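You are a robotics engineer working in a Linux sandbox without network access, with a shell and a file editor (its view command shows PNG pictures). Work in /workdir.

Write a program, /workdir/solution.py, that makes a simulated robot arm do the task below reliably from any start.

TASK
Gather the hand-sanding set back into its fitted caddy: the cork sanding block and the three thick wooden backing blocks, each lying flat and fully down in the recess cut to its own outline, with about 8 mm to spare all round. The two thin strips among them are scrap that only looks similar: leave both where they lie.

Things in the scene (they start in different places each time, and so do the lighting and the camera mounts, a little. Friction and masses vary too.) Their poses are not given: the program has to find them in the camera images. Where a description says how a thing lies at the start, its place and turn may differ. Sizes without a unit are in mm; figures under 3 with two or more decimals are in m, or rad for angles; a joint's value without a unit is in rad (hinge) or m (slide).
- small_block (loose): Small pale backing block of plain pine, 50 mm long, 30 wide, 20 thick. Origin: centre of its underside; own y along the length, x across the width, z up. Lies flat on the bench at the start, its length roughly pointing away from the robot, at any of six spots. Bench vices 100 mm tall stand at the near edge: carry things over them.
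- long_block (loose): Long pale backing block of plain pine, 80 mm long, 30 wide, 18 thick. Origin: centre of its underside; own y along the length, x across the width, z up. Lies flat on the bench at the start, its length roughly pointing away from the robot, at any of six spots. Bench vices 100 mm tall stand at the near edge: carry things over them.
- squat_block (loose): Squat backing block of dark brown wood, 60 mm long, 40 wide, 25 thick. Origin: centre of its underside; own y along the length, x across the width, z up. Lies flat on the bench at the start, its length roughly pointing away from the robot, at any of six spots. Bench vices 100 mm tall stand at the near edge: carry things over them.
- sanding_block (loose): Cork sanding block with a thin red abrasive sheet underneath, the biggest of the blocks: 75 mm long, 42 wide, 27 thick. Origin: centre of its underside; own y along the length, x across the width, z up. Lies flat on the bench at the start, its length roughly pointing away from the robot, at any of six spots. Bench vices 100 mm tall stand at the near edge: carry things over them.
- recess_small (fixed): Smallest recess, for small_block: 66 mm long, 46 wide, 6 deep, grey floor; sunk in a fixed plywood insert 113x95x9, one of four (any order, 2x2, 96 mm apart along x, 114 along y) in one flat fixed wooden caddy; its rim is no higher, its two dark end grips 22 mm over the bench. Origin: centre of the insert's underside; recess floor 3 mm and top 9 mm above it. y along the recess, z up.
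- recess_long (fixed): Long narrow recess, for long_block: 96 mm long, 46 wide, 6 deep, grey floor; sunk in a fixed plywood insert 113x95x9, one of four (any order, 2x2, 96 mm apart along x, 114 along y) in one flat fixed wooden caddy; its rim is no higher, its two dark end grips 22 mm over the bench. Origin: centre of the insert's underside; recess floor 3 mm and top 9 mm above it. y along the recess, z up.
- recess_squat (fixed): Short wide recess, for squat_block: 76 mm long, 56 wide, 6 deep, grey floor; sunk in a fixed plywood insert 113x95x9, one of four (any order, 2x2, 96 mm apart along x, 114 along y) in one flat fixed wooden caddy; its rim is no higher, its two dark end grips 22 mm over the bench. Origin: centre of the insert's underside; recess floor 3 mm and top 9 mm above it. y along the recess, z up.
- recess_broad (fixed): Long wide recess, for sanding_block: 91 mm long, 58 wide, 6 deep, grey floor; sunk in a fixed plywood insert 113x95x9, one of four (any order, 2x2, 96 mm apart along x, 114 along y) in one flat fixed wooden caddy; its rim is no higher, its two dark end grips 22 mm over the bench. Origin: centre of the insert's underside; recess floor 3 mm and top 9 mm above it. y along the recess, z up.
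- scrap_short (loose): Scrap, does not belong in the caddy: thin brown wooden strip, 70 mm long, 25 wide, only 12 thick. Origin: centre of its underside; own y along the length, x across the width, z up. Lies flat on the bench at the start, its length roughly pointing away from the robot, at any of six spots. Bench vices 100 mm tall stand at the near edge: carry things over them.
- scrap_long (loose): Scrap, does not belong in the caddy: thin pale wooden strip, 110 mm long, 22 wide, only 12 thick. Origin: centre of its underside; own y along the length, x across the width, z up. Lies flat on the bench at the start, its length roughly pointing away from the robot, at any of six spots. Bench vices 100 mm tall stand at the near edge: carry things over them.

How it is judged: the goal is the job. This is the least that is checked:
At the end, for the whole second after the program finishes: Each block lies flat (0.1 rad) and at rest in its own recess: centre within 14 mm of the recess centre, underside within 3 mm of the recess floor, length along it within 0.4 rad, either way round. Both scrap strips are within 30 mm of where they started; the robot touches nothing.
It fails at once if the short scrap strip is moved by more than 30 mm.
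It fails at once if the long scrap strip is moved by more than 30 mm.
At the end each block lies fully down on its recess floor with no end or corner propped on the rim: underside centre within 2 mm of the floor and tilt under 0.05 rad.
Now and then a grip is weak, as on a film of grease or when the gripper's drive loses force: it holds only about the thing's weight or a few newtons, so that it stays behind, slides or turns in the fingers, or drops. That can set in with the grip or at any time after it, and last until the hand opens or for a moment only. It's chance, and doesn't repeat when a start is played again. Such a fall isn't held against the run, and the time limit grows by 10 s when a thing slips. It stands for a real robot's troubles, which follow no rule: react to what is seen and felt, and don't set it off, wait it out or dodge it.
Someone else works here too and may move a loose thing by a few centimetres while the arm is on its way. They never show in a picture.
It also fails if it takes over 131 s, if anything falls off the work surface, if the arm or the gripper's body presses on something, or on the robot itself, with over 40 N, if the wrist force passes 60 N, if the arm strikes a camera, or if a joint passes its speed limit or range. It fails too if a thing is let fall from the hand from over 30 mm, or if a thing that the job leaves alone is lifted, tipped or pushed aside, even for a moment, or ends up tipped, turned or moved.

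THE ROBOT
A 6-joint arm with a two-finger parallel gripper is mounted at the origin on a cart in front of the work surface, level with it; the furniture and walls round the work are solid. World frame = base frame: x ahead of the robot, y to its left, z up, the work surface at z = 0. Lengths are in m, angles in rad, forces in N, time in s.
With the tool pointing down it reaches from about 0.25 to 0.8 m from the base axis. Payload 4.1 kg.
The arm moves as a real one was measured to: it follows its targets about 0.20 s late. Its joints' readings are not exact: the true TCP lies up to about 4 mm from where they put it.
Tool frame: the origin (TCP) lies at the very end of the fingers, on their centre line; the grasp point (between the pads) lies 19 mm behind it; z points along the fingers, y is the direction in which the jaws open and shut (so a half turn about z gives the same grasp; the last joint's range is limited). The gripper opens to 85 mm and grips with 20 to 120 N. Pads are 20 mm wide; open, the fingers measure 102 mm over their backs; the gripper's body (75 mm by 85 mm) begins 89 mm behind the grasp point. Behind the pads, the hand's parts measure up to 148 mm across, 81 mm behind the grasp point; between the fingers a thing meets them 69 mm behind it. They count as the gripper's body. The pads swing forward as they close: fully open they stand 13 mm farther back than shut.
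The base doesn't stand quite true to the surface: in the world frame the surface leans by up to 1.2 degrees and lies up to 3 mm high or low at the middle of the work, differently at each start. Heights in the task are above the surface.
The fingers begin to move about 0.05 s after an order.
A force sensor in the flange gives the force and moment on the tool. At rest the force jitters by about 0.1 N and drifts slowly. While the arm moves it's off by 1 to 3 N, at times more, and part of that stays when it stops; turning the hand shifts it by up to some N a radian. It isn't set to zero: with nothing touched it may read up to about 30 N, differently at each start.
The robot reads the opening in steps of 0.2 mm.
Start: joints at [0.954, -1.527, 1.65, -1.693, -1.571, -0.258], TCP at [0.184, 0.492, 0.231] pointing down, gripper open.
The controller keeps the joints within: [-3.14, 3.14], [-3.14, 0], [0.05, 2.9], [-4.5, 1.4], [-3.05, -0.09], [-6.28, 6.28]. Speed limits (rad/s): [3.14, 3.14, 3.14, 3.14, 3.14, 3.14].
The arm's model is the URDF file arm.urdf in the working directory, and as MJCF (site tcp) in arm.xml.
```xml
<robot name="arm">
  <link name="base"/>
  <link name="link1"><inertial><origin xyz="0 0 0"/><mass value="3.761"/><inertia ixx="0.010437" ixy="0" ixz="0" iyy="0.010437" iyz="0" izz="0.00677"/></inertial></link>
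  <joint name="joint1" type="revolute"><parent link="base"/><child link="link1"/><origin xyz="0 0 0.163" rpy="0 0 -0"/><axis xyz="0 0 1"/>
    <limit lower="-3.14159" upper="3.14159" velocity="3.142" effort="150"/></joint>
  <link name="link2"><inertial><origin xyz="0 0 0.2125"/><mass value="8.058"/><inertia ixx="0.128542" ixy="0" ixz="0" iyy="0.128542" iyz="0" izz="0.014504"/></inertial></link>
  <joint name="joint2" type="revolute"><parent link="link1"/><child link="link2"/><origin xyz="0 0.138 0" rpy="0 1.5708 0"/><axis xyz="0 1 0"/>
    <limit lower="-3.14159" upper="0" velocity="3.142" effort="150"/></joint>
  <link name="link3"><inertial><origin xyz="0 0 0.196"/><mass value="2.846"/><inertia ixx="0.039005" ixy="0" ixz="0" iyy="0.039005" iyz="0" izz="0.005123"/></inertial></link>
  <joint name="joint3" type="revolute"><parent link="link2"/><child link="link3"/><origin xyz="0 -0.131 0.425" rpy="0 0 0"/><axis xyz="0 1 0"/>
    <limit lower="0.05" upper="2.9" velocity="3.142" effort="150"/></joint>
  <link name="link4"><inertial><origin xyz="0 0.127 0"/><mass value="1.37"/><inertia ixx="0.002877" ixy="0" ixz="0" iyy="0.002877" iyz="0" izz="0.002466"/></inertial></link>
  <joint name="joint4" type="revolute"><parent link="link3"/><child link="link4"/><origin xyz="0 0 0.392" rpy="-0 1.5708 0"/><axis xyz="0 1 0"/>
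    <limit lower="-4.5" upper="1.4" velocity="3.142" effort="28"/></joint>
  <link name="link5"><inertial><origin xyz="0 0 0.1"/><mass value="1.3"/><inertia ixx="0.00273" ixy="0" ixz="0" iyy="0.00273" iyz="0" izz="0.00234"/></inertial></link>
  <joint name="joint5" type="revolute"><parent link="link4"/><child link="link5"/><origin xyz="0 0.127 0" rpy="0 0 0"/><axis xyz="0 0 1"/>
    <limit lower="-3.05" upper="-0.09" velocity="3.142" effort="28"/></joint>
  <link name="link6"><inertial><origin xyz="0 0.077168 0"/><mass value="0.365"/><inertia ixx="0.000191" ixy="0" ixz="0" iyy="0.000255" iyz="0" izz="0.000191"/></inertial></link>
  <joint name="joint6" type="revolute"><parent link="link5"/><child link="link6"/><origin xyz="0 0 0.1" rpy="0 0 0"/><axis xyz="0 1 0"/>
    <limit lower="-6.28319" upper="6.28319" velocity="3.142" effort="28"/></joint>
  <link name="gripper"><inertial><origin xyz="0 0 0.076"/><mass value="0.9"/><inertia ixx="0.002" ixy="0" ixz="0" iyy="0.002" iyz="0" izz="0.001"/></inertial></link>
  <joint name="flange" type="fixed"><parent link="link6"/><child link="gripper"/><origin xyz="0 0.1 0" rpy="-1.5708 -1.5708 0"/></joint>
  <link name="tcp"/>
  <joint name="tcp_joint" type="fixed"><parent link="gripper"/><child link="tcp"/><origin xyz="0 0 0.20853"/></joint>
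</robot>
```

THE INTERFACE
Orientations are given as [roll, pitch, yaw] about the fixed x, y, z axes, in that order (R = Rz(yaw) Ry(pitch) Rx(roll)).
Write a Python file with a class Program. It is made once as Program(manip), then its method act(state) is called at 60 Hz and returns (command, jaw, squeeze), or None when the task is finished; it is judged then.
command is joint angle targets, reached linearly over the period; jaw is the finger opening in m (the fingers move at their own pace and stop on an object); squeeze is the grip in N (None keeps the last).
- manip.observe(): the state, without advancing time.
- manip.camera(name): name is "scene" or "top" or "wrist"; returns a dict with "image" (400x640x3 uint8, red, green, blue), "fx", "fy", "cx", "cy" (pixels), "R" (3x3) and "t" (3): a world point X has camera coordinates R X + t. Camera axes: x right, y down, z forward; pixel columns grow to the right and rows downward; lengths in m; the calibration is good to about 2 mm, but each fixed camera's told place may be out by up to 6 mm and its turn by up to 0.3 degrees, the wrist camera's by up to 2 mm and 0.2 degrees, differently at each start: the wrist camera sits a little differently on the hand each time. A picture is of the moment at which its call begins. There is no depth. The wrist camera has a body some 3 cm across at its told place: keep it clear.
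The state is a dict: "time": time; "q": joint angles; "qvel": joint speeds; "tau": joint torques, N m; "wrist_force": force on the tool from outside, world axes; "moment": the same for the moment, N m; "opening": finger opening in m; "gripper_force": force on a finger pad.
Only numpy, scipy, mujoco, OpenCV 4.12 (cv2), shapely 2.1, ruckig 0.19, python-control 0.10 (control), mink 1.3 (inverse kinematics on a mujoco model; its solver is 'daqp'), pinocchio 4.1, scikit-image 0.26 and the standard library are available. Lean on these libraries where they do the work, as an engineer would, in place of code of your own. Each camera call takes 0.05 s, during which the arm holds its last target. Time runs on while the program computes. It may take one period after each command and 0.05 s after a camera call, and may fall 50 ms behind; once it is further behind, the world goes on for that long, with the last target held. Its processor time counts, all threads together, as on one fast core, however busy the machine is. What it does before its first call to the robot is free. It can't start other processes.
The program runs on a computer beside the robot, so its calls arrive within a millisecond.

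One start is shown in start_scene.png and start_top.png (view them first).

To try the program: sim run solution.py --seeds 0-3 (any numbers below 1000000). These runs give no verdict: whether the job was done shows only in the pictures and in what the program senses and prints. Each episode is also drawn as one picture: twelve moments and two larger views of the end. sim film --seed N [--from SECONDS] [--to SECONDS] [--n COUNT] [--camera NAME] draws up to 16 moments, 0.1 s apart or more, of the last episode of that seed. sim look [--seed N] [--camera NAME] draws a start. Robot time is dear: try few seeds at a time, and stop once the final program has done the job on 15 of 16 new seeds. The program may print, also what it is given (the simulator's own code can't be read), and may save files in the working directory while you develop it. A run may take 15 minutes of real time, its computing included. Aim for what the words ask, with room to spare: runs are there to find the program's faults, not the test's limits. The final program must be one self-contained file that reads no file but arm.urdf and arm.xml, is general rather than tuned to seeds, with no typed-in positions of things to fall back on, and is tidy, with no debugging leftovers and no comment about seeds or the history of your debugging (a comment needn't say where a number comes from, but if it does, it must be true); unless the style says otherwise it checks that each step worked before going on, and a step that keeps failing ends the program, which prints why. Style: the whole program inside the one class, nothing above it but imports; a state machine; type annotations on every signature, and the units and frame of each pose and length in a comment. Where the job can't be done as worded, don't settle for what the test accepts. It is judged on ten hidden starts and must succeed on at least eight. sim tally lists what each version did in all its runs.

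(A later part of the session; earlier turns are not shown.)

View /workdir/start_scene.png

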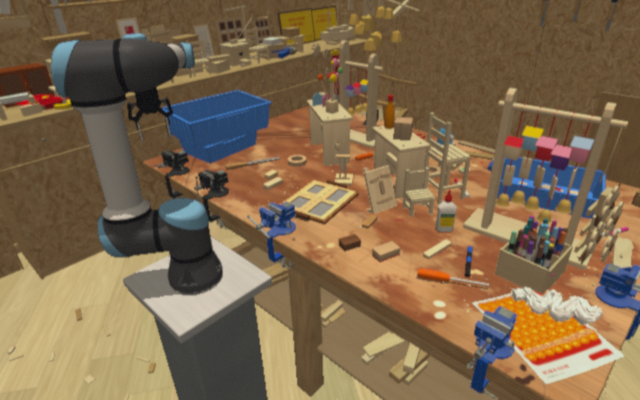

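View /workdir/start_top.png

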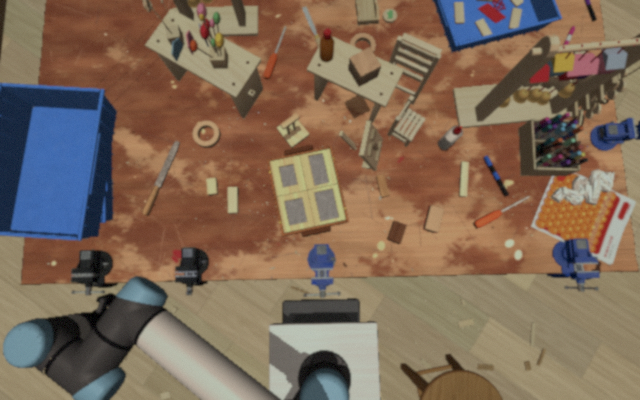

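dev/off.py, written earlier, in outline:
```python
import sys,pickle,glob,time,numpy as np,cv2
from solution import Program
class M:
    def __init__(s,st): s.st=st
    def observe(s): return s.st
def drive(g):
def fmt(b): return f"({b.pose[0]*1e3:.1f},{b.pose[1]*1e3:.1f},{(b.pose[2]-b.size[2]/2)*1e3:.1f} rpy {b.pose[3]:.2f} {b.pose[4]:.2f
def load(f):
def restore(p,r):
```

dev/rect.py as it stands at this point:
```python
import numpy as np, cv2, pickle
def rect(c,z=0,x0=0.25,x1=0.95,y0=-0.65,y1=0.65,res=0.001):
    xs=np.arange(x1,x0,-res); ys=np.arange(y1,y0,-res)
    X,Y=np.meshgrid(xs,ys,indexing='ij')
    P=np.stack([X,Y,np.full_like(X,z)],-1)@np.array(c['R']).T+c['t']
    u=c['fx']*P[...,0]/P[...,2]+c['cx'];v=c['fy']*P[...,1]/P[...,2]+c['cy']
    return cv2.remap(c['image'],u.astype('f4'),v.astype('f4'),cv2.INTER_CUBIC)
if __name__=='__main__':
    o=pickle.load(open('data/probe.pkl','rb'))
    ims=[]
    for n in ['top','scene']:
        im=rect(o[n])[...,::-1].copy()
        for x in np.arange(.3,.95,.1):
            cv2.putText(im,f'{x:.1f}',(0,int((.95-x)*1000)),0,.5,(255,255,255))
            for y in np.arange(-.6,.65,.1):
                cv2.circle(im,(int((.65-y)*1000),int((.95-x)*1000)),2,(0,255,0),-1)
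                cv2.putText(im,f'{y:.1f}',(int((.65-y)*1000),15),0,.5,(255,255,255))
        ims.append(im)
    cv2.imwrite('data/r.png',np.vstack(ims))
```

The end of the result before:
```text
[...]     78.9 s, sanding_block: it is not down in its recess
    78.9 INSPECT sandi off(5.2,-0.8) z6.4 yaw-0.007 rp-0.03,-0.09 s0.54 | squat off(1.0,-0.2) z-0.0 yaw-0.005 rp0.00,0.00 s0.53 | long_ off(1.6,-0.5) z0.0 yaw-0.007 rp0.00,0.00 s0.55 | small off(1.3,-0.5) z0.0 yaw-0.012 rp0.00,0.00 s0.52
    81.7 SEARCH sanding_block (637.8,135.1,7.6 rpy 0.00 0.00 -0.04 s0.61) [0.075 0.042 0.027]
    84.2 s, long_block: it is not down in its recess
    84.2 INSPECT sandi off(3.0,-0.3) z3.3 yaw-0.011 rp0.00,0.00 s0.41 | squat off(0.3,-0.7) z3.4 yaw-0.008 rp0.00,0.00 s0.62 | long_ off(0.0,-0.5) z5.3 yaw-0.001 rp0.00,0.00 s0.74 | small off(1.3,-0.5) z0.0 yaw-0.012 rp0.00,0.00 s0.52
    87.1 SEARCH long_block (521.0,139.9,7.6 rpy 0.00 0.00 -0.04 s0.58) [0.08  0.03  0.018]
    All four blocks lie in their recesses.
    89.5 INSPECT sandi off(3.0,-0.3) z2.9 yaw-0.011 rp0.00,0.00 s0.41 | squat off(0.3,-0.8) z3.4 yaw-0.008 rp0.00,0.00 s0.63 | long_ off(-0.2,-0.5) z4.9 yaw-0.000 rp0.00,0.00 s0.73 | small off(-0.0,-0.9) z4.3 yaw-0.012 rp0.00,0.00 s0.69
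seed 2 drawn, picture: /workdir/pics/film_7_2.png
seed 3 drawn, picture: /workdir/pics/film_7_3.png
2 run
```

```bash
cd /workdir; sed -i "s/s.tag=f\"{abs(s.pics\[0\]\['pic'\]\['fx'\])\*1000:.0f}\"/s.tag=f\"{abs(s.log[0][1]['wrist_force'][0])*1000:.0f}\"/" dev/tail.py; grep -n "s.tag=" dev/tail.py; cat > dev/show.py <<'E'
from off import *
p,d=load(sys.argv[1]); ims=[]
sel=[int(a) for a in sys.argv[2:]] or range(5,len(d['pics']))
for i in sel:
    r=d['pics'][i]; v=restore(p,r)
    bs=[p.held_box(p.hand)] if r['state']=='PLACE' else []
    im=draw(p,v,bs,k=1)[60:330,140:540].copy(); cv2.putText(im,f"{i} {r['state']} {r['name']} {r['t']:.1f}",(0,15),0,.5,(255,0,0),2); ims.append(im)
while len(ims)%4: ims.append(ims[0]*0)
cv2.imwrite('data/r.png',np.vstack([np.hstack(ims[i:i+4]) for i in range(0,len(ims),4)]))
E
python dev/show.py data/run_276205.pkl
```

View /workdir/data/r.png

View /workdir/pics/film_7_3.png

```text
24:            s.tag=f"{abs(s.log[0][1]['wrist_force'][0])*1000:.0f}"
```

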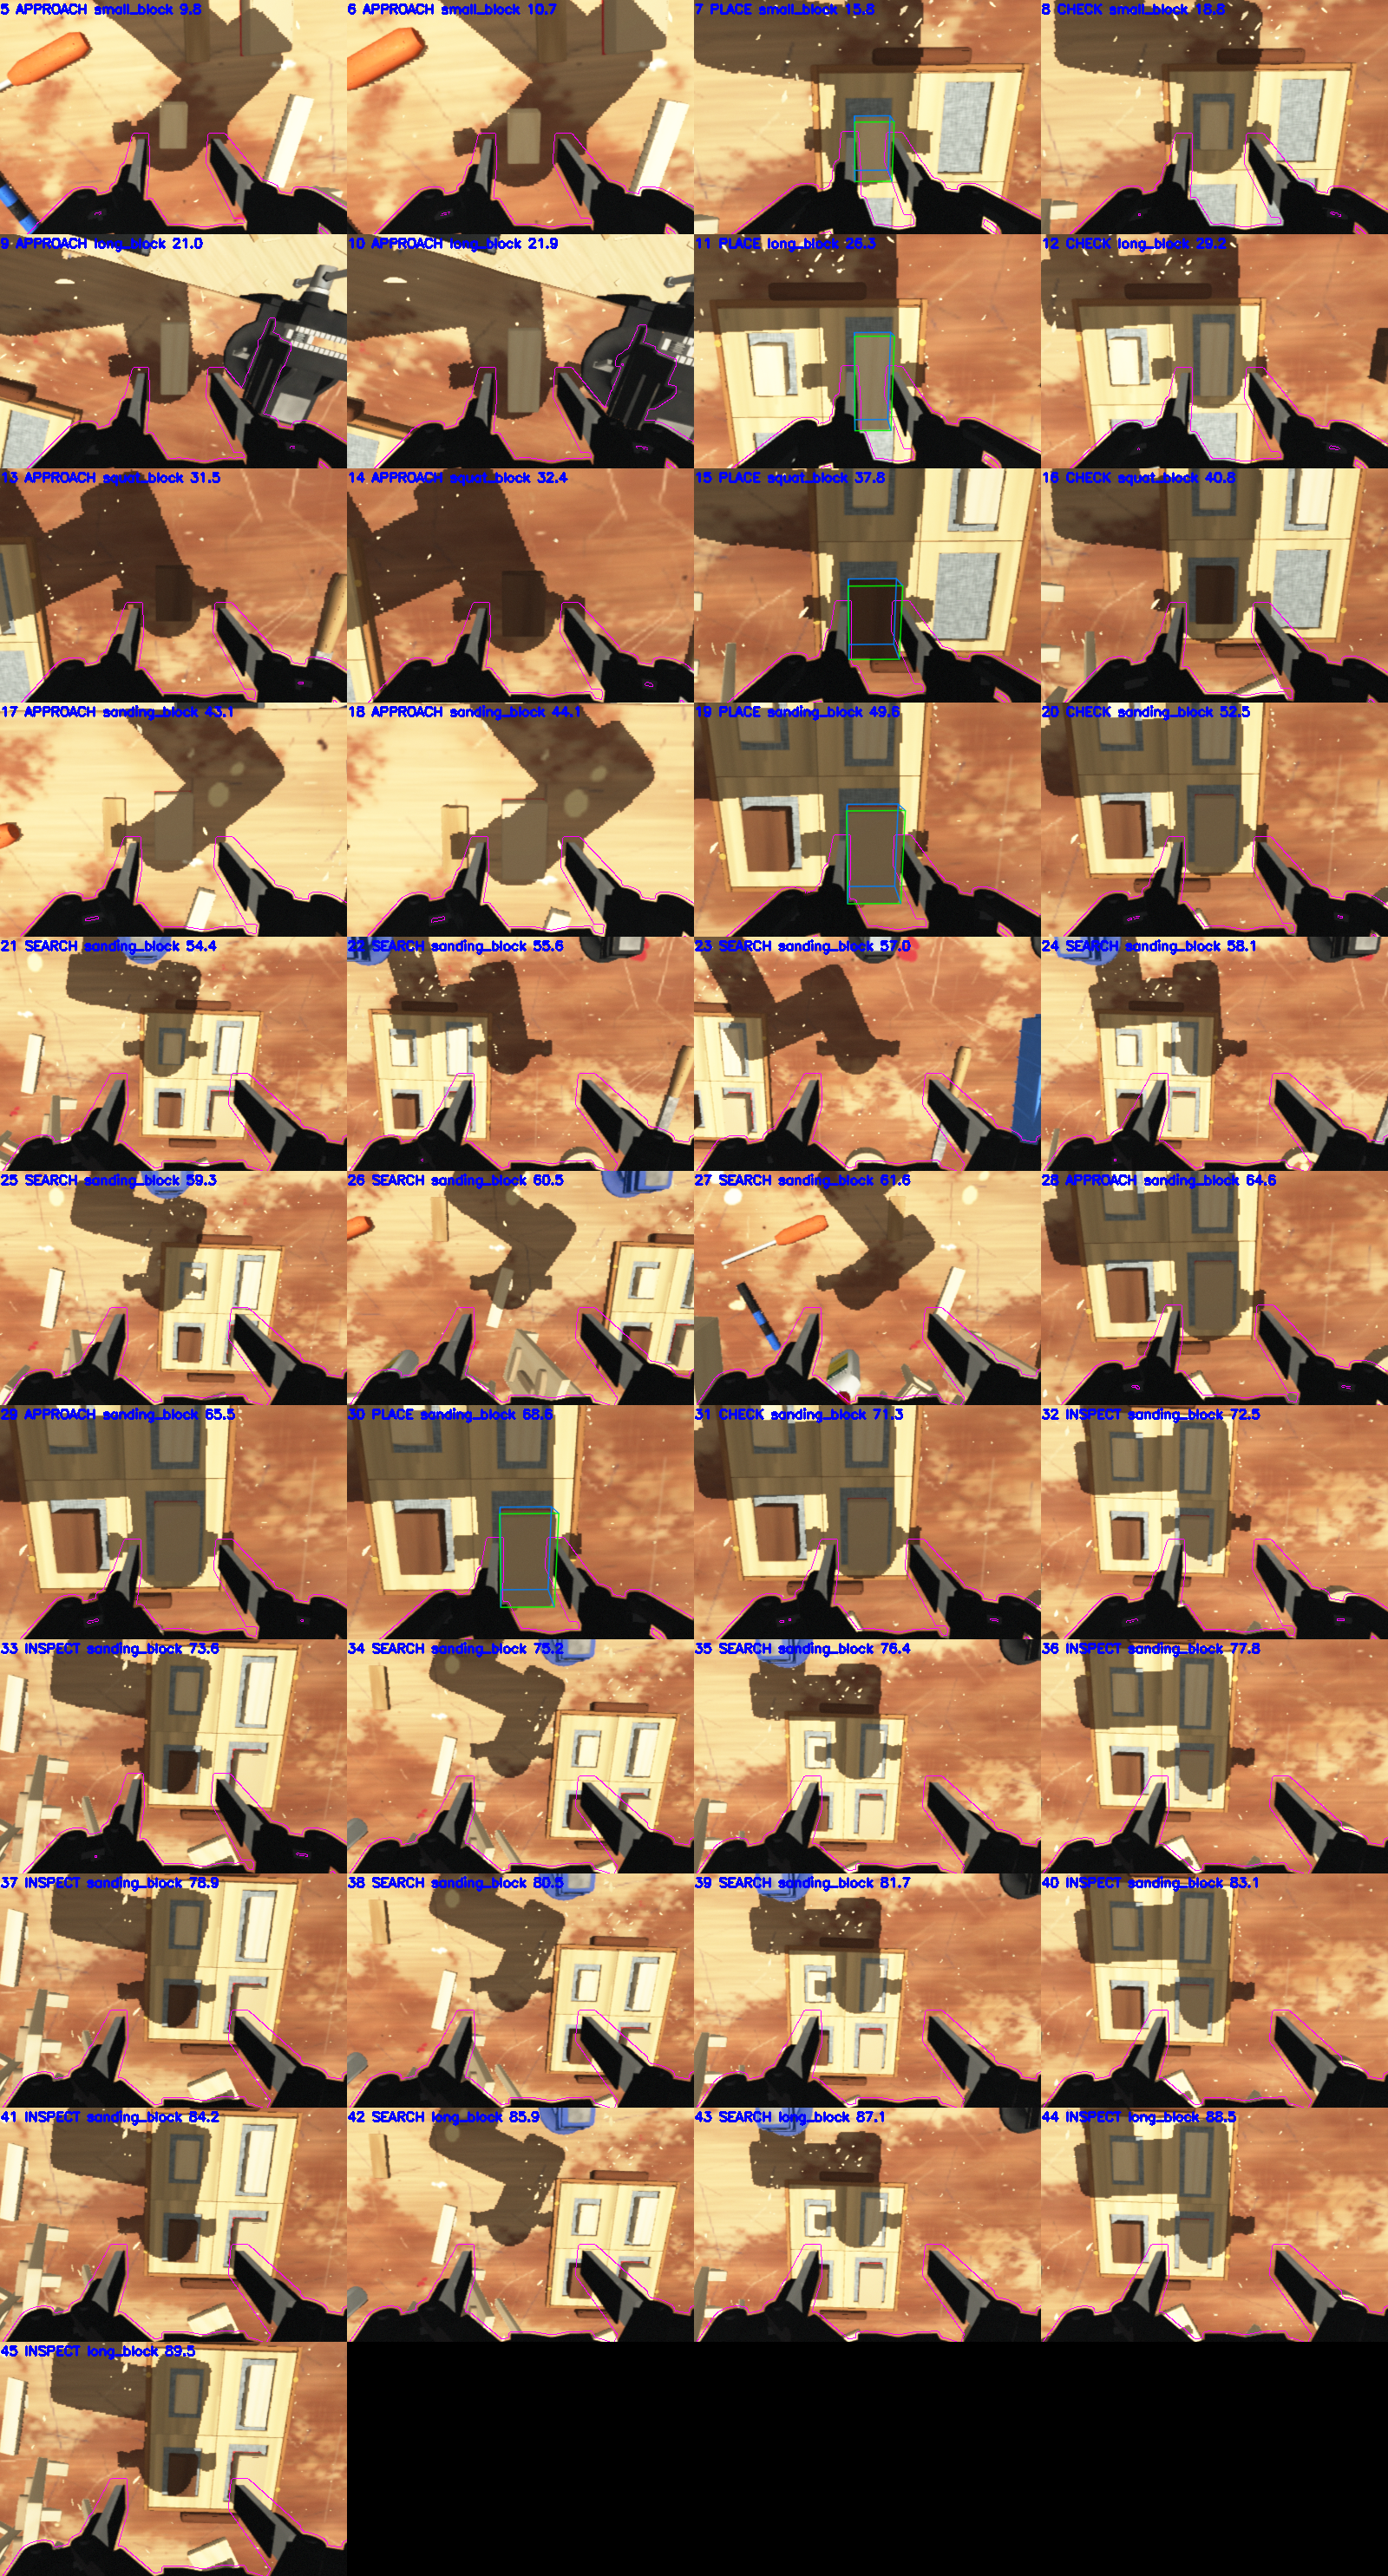

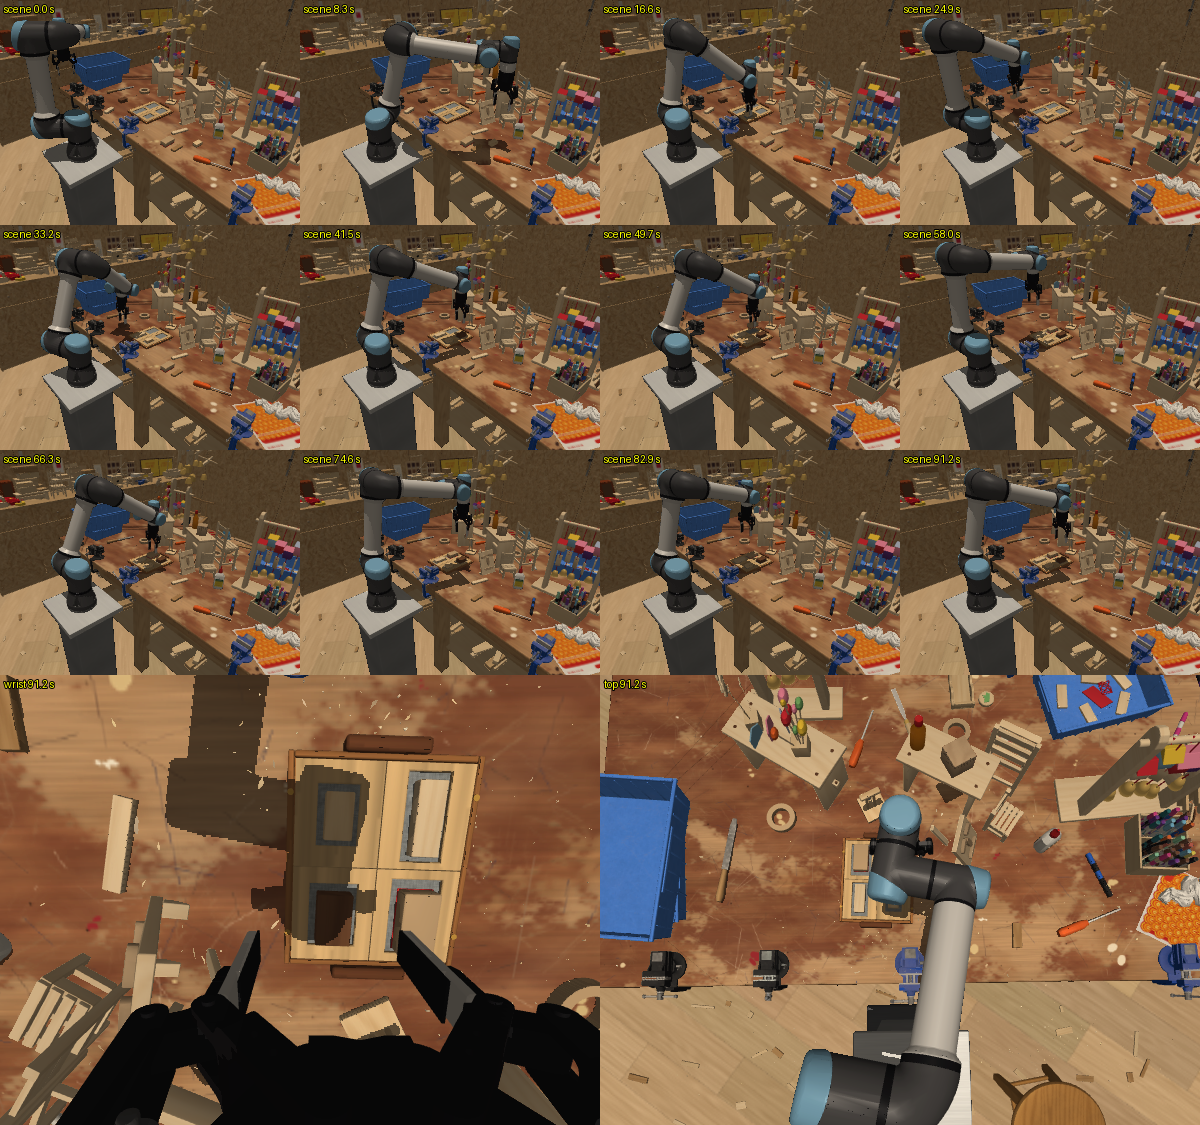

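```bash
cd /workdir; cat > dev/a2.py <<'E'
from off import *
o=pickle.load(open('data/probe.pkl','rb'))
def tri(a,b):
    P=[np.array([[c['fx'],0,c['cx']],[0,c['fy'],c['cy']],[0,0,1]])@np.c_[c['R'],c['t']] for c in (o['top'],o['scene'])]
    X=cv2.triangulatePoints(*P,np.array(a,float)[:,None],np.array(b,float)[:,None]).ravel(); return X[:3]/X[3]
print('sign',tri((369,156),(370,171)),tri((377,123),(392,164)),'post',tri((348,134.5),(371,166)),'bottle',tri((460,133),(448,188)),'chair',tri((406,121),(413,168)),'table',tri((393,108),(406,147)))
p,d=load('data/run_276205.pkl')
for c,st,h,j in d['log']:
    if (16.6<st['time']<18.0 or 11.0<st['time']<13.3) and round(st['time']*60)%3==0:
        p.sensed=st; print(c,round(st['time'],2),round(h[2]*1e3,1),round(p.measured_hand()[2]*1e3,1),st['wrist_force'].round(1),round(st['opening']*1e3,1),round(st['gripper_force'],1))
for r in d['pics'][:12]:
    p.sensed=r['sensed']; T=p.tool_in_base(); c=r['pic']; print(T.inverse().apply(-c['R'].T@c['t'])*1e3, r['sensed']['opening'])
E
python dev/a2.py
```

```text
sign [ 0.627 -0.123  0.142] [ 0.722 -0.147  0.142] post [ 0.698 -0.067  0.117] bottle [ 0.696 -0.384  0.139] chair [ 0.727 -0.229  0.15 ] table [ 0.744 -0.183  0.209]
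GRASP 11.01 26.3 37.4 [ 1.9 -0.2  0.4] 51.9 0.0
GRASP 11.04 26.0 35.8 [ 0.8 -0.6  0.7] 51.9 0.0
GRASP 11.06 26.0 34.9 [ 0.6 -0.   1.2] 51.9 0.0
GRASP 11.09 26.0 33.1 [ 1.1 -0.5 -0.6] 51.9 0.0
GRASP 11.11 26.0 32.2 [ 1.1 -0.4 -0.1] 51.9 0.0
GRASP 11.14 26.0 30.8 [ 1.4 -0.6 -0.7] 51.9 0.0
GRASP 11.16 26.0 30.1 [ 1.  -0.3 -0.5] 51.9 0.0
GRASP 11.19 26.0 29.0 [1.2 0.4 0. ] 51.9 0.0
GRASP 11.21 26.0 28.6 [ 1.5 -0.2  0.3] 51.9 0.0
GRASP 11.24 26.0 27.9 [ 0.6 -0.3  0.1] 51.9 0.0
GRASP 11.26 26.0 27.6 [ 0.9 -0.4 -0.3] 51.9 0.0
GRASP 11.29 26.0 27.2 [ 0.5 -0.4 -0.4] 51.9 0.0
GRASP 11.31 26.0 27.0 [ 1.1 -0.5 -0.6] 51.9 0.0
GRASP 11.34 26.0 26.7 [ 1.  -0.5 -0.3] 51.9 0.0
GRASP 11.36 25.9 26.6 [ 0.9 -0.3 -0.2] 51.9 0.0
GRASP 11.39 25.4 26.4 [ 0.9 -0.6 -0.1] 51.9 0.0
GRASP 11.41 24.9 26.4 [ 1.  -0.2 -0.2] 51.9 0.0
GRASP 11.44 23.9 26.3 [ 0.7 -0.3 -0.4] 51.9 0.0
GRASP 11.46 23.4 26.2 [ 0.7 -0.5 -0.3] 51.9 0.0
GRASP 11.49 22.4 26.0 [ 0.5 -0.5 -0.2] 51.9 0.0
GRASP 11.51 21.9 25.9 [ 0.8 -0.2 -0.3] 51.9 0.0
GRASP 11.54 20.9 25.5 [ 0.6 -0.4  0.1] 51.9 0.0
GRASP 11.56 20.4 25.2 [ 0.7 -0.3 -0. ] 51.9 0.0
GRASP 11.59 19.4 24.7 [ 0.6 -0.4 -0. ] 51.9 0.0
GRASP 11.61 18.9 24.3 [ 1.  -0.1 -0. ] 51.9 0.0
GRASP 11.64 17.9 23.6 [ 1.1 -0.5  0.3] 51.9 0.0
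GRASP 11.66 17.4 23.2 [ 1.1 -0.5  0.3] 51.9 0.0
GRASP 11.69 16.4 22.4 [ 1.  -0.  -0.1] 51.9 0.0
GRASP 11.71 15.9 21.9 [0.6 0.  0.4] 51.9 0.0
GRASP 11.74 14.9 21.0 [ 1.   0.2 -0.4] 51.9 0.0
GRASP 11.76 14.4 20.6 [ 1.  -0.5 -0.2] 51.9 0.0
GRASP 11.79 13.4 19.6 [ 0.4 -0.5 -0. ] 51.9 0.0
GRASP 11.81 12.9 19.2 [ 0.2 -0.3 -0.6] 51.9 0.0
GRASP 11.84 11.9 18.2 [ 1.  -0.  -0.5] 51.9 0.0
GRASP 11.86 11.4 17.7 [ 1.2 -0.2 -0.6] 51.9 0.0
GRASP 11.89 10.4 16.7 [ 1.8 -0.1 -0.1] 51.9 0.0
GRASP 11.91 9.9 16.2 [ 1.8 -0.4 -0.2] 51.9 0.0
GRASP 11.94 8.9 15.3 [1.6 0.6 0.1] 51.9 0.0
GRASP 11.96 8.4 14.8 [ 1.7  0.5 -0.4] 51.9 0.0
GRASP 11.99 7.7 13.8 [ 1.6  0.1 -0.3] 51.9 0.0
GRASP 12.01 7.5 13.3 [ 1.3 -0.2 -0.4] 51.9 0.0
GRASP 12.04 7.4 12.3 [ 0.8 -0.2 -0. ] 51.9 0.0
GRASP 12.06 7.4 11.8 [ 0.9 -0.5  0.1] 51.9 0.0
GRASP 12.09 7.4 10.9 [ 1.3 -0.5 -0.2] 51.9 0.0
GRASP 12.11 7.4 10.4 [ 1.4 -0.4  0.3] 51.9 0.0
GRASP 12.14 7.4 9.7 [ 1.5 -0.1  0. ] 51.9 0.0
GRASP 12.16 7.4 9.3 [ 1.4 -0.4 -0.4] 51.9 0.0
GRASP 12.19 7.4 8.8 [ 1.3 -0.5  0.2] 51.9 0.0
GRASP 12.21 7.4 8.6 [ 0.9 -0.1  0.4] 51.9 0.0
GRASP 12.24 7.4 8.3 [ 1.2 -0.4  0.2] 51.9 0.0
GRASP 12.26 7.4 8.2 [ 1.4 -0.4  0.5] 51.9 0.0
GRASP 12.29 7.4 7.9 [ 1.3 -0.2  0.2] 51.9 0.0
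GRASP 12.31 7.4 7.8 [ 1.3 -0.4  0.2] 51.9 0.0
GRASP 12.34 7.4 7.7 [ 1.2 -0.7  0.1] 51.9 0.0
GRASP 12.36 7.4 7.7 [ 1.5 -0.4  0.1] 51.9 0.0
GRASP 12.39 7.4 7.6 [ 1.3 -0.3  0.3] 51.9 0.0
GRASP 12.41 7.4 7.6 [ 1.4 -0.8  0.2] 50.6 0.0
GRASP 12.44 7.4 7.5 [ 1.3 -0.6  0.2] 46.1 0.0
GRASP 12.46 7.4 7.5 [ 1.2 -0.7  0.1] 43.6 0.0
GRASP 12.49 7.4 7.4 [ 1.4 -0.5  0.1] 38.6 0.0
GRASP 12.51 7.4 7.5 [ 0.9 -0.3  0. ] 36.1 0.0
GRASP 12.54 7.4 7.4 [ 1.  -0.2  0.5] 31.1 0.2
GRASP 12.56 7.4 7.4 [-3.1  2.5 21.2] 28.8 17.2
GRASP 12.59 7.4 7.8 [1.4 0.1 4. ] 27.6 32.6
GRASP 12.61 7.4 7.7 [ 1.5 -0.   3.2] 27.6 32.5
GRASP 12.64 7.4 7.7 [ 1.6 -0.2  3.7] 27.6 32.5
GRASP 12.66 7.4 7.7 [ 1.5 -0.1  3.5] 27.6 32.5
CARRY 12.69 7.4 7.7 [1.3 0.1 3.7] 27.6 32.5
CARRY 12.71 7.5 7.7 [ 1.3 -0.1  3.5] 27.6 32.5
CARRY 12.74 8.1 7.7 [ 1.2 -0.   3.7] 27.6 32.5
CARRY 12.76 8.7 7.7 [1.1 0.  3.7] 27.6 32.5
CARRY 12.79 11.1 7.7 [ 1.7 -0.3  3.2] 27.6 32.4
CARRY 12.81 12.8 7.7 [ 2.1 -0.5  1.9] 27.6 32.3
CARRY 12.84 17.5 7.8 [ 1.5  0.1 -0.5] 27.6 32.2
CARRY 12.86 20.4 7.9 [ 1.5  0.  -1.1] 27.6 32.2
CARRY 12.89 27.4 8.5 [ 1.8 -0.1 -1.8] 27.6 32.2
CARRY 12.91 31.5 9.0 [ 2.2  0.2 -1.8] 27.6 32.2
CARRY 12.94 40.8 10.7 [ 2.6  0.2 -1.7] 27.6 32.2
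CARRY 12.96 45.9 11.9 [ 2.3 -0.2 -1.8] 27.6 32.2
CARRY 12.99 56.9 15.1 [ 1.3  0.3 -1.7] 27.6 32.2
CARRY 13.01 62.5 17.1 [ 1.3  0.2 -1.7] 27.6 32.2
CARRY 13.04 73.9 22.0 [ 1.5 -0.6 -1.4] 27.6 32.2
CARRY 13.06 79.4 24.9 [ 1.2 -0.6 -1. ] 27.6 32.2
CARRY 13.09 90.1 31.7 [ 0.7  0.4 -1.2] 27.6 32.2
CARRY 13.11 95.0 35.5 [ 0.4 -0.9 -1.6] 27.6 32.2
CARRY 13.14 103.8 43.8 [ 1.5  0.2 -1.6] 27.6 32.2
CARRY 13.16 107.6 48.2 [ 1.4  0.  -1.6] 27.6 32.2
CARRY 13.19 114.1 57.4 [ 1.8 -0.3 -1.7] 27.6 32.2
CARRY 13.21 116.7 62.1 [-0.1  0.6 -0.7] 27.6 32.2
CARRY 13.24 120.8 71.5 [-0.2 -1.2 -0.4] 27.6 32.2
CARRY 13.26 122.3 76.1 [-0.9 -2.  -1.3] 27.6 32.2
CARRY 13.29 124.1 84.8 [-0.7 -1.7 -0.1] 27.6 32.2
PLACE 16.61 25.8 26.7 [ 0.8 -0.2 -0.1] 27.6 32.2
PLACE 16.64 24.8 26.6 [ 0.4 -0.2  0.2] 27.6 32.2
PLACE 16.66 24.3 26.6 [ 0.6 -0.4  0. ] 27.6 32.2
PLACE 16.69 23.3 26.4 [ 0.5 -0.7 -0.1] 27.6 32.2
PLACE 16.71 22.8 26.4 [ 0.7 -0.8  0.3] 27.6 32.2
PLACE 16.74 21.8 26.0 [ 0.7 -0.8 -0. ] 27.6 32.2
PLACE 16.76 21.3 25.8 [ 0.7 -0.6  0. ] 27.6 32.2
PLACE 16.79 20.3 25.3 [ 0.5 -0.3 -0.2] 27.6 32.2
PLACE 16.81 19.8 25.0 [ 0.3 -0.6 -0.6] 27.6 32.2
PLACE 16.84 18.9 24.3 [ 1.2  0.2 -0.5] 27.6 32.2
PLACE 16.86 18.6 23.9 [ 0.5 -0.1 -0.4] 27.6 32.2
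PLACE 16.89 18.4 23.1 [ 0.2  0.1 -0.5] 27.6 32.2
PLACE 16.91 18.4 22.7 [0.4 0.5 0.3] 27.6 32.2
PLACE 16.94 18.3 21.9 [0.3 0.9 0.3] 27.6 32.2
PLACE 16.96 18.2 21.5 [0.9 0.5 0.6] 27.6 32.2
PLACE 16.99 17.9 20.7 [ 1.1 -0.2  0.1] 27.6 32.2
PLACE 17.01 17.8 20.4 [1.1 0.1 0.4] 27.6 32.2
PLACE 17.04 17.5 19.9 [1.1 0.1 0.5] 27.6 32.2
PLACE 17.06 17.4 19.6 [1.3 0.2 0.4] 27.6 32.2
PLACE 17.09 17.1 19.2 [1.4 0.3 0.6] 27.6 32.2
PLACE 17.11 17.0 19.0 [ 1.8 -0.1  0.7] 27.6 32.2
PLACE 17.14 16.7 18.6 [ 1.6  0.4 -0.1] 27.6 32.2
PLACE 17.16 16.6 18.5 [1.7 0.1 0.1] 27.6 32.2
PLACE 17.19 16.3 18.1 [1.8 0.3 0.5] 27.6 32.2
PLACE 17.21 16.2 18.0 [ 1.8 -0.1  0.4] 27.6 32.2
PLACE 17.24 15.9 17.7 [ 1.6 -0.2  0.1] 27.6 32.2
PLACE 17.26 15.8 17.5 [ 1.7 -0.1  0. ] 27.6 32.2
PLACE 17.29 15.5 17.2 [ 1.8 -0.1  0.2] 27.6 32.2
PLACE 17.31 15.4 17.1 [1.8 0.1 0.3] 27.6 32.2
PLACE 17.34 15.1 16.8 [1.3 0.1 0.5] 27.6 32.2
PLACE 17.36 15.0 16.7 [ 1.2 -0.1  0.6] 27.6 32.2
PLACE 17.39 14.7 16.4 [1.  0.1 0.5] 27.6 32.2
PLACE 17.41 14.6 16.3 [1.  0.1 0.6] 27.6 32.2
PLACE 17.44 16.1 16.1 [-1.9  0.4  9.2] 27.6 32.9
PLACE 17.46 16.1 16.0 [-2.5  0.2 11.4] 27.6 33.1
PLACE 17.49 16.1 16.0 [-2.6  0.6 12.2] 27.6 33.2
PLACE 17.51 16.1 16.1 [-2.1  0.2 10.6] 27.6 33.1
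PLACE 17.54 16.1 16.1 [-0.9  0.2  7.8] 27.6 32.8
PLACE 17.56 16.1 16.1 [-0.3  0.2  6.3] 27.6 32.7
PLACE 17.59 16.1 16.1 [1.1 0.2 4.1] 27.6 32.5
PLACE 17.61 16.1 16.1 [ 1.4 -0.   3.5] 27.6 32.4
PLACE 17.64 16.1 16.1 [1.2 0.1 0.3] 29.1 14.2
PLACE 17.66 16.1 16.1 [ 1.2 -0.4  0.4] 31.3 0.0
PLACE 17.69 16.1 16.0 [ 1.1 -0.1  0.7] 36.1 0.0
PLACE 17.71 16.1 16.0 [1.3 0.2 0.6] 38.6 0.0
PLACE 17.74 16.1 16.0 [1.  0.4 0.5] 43.6 0.0
PLACE 17.76 16.1 16.1 [1.5 0.2 0.6] 46.1 0.0
PLACE 17.79 16.1 16.1 [1.2 0.3 0.5] 47.9 0.0
PLACE 17.81 16.1 16.1 [1.2 0.3 0.4] 47.9 0.0
PLACE 17.84 16.1 16.1 [1.3 0.2 0.5] 48.1 0.0
PLACE 17.86 16.1 16.1 [1.3 0.  0.6] 48.1 0.0
PLACE 17.89 16.1 16.1 [ 1.3 -0.   0.6] 48.1 0.0
PLACE 17.91 16.1 16.1 [1.1 0.2 0.4] 48.1 0.0
CHECK 17.94 16.2 16.1 [1.3 0.2 0.5] 48.1 0.0
CHECK 17.96 16.4 16.1 [1.3 0.1 0.7] 48.1 0.0
CHECK 17.99 17.5 16.1 [1.3 0.2 0.5] 48.1 0.0
[  72.117  -17.76  -188.468] 0.08492
[  72.117  -17.777 -188.475] 0.08492
[  72.118  -17.759 -188.465] 0.08492
[  72.119  -17.762 -188.468] 0.08492
[  72.112  -17.752 -188.458] 0.08492
[  72.117  -17.76  -188.462] 0.051917
[  72.117  -17.746 -188.454] 0.051917
[  72.115  -17.765 -188.467] 0.027599000000000002
[  72.104  -17.763 -188.471] 0.048057
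[  72.115  -17.76  -188.466] 0.051917
[  72.109  -17.755 -188.478] 0.051917
[  72.111  -17.777 -188.467] 0.027599000000000002
```

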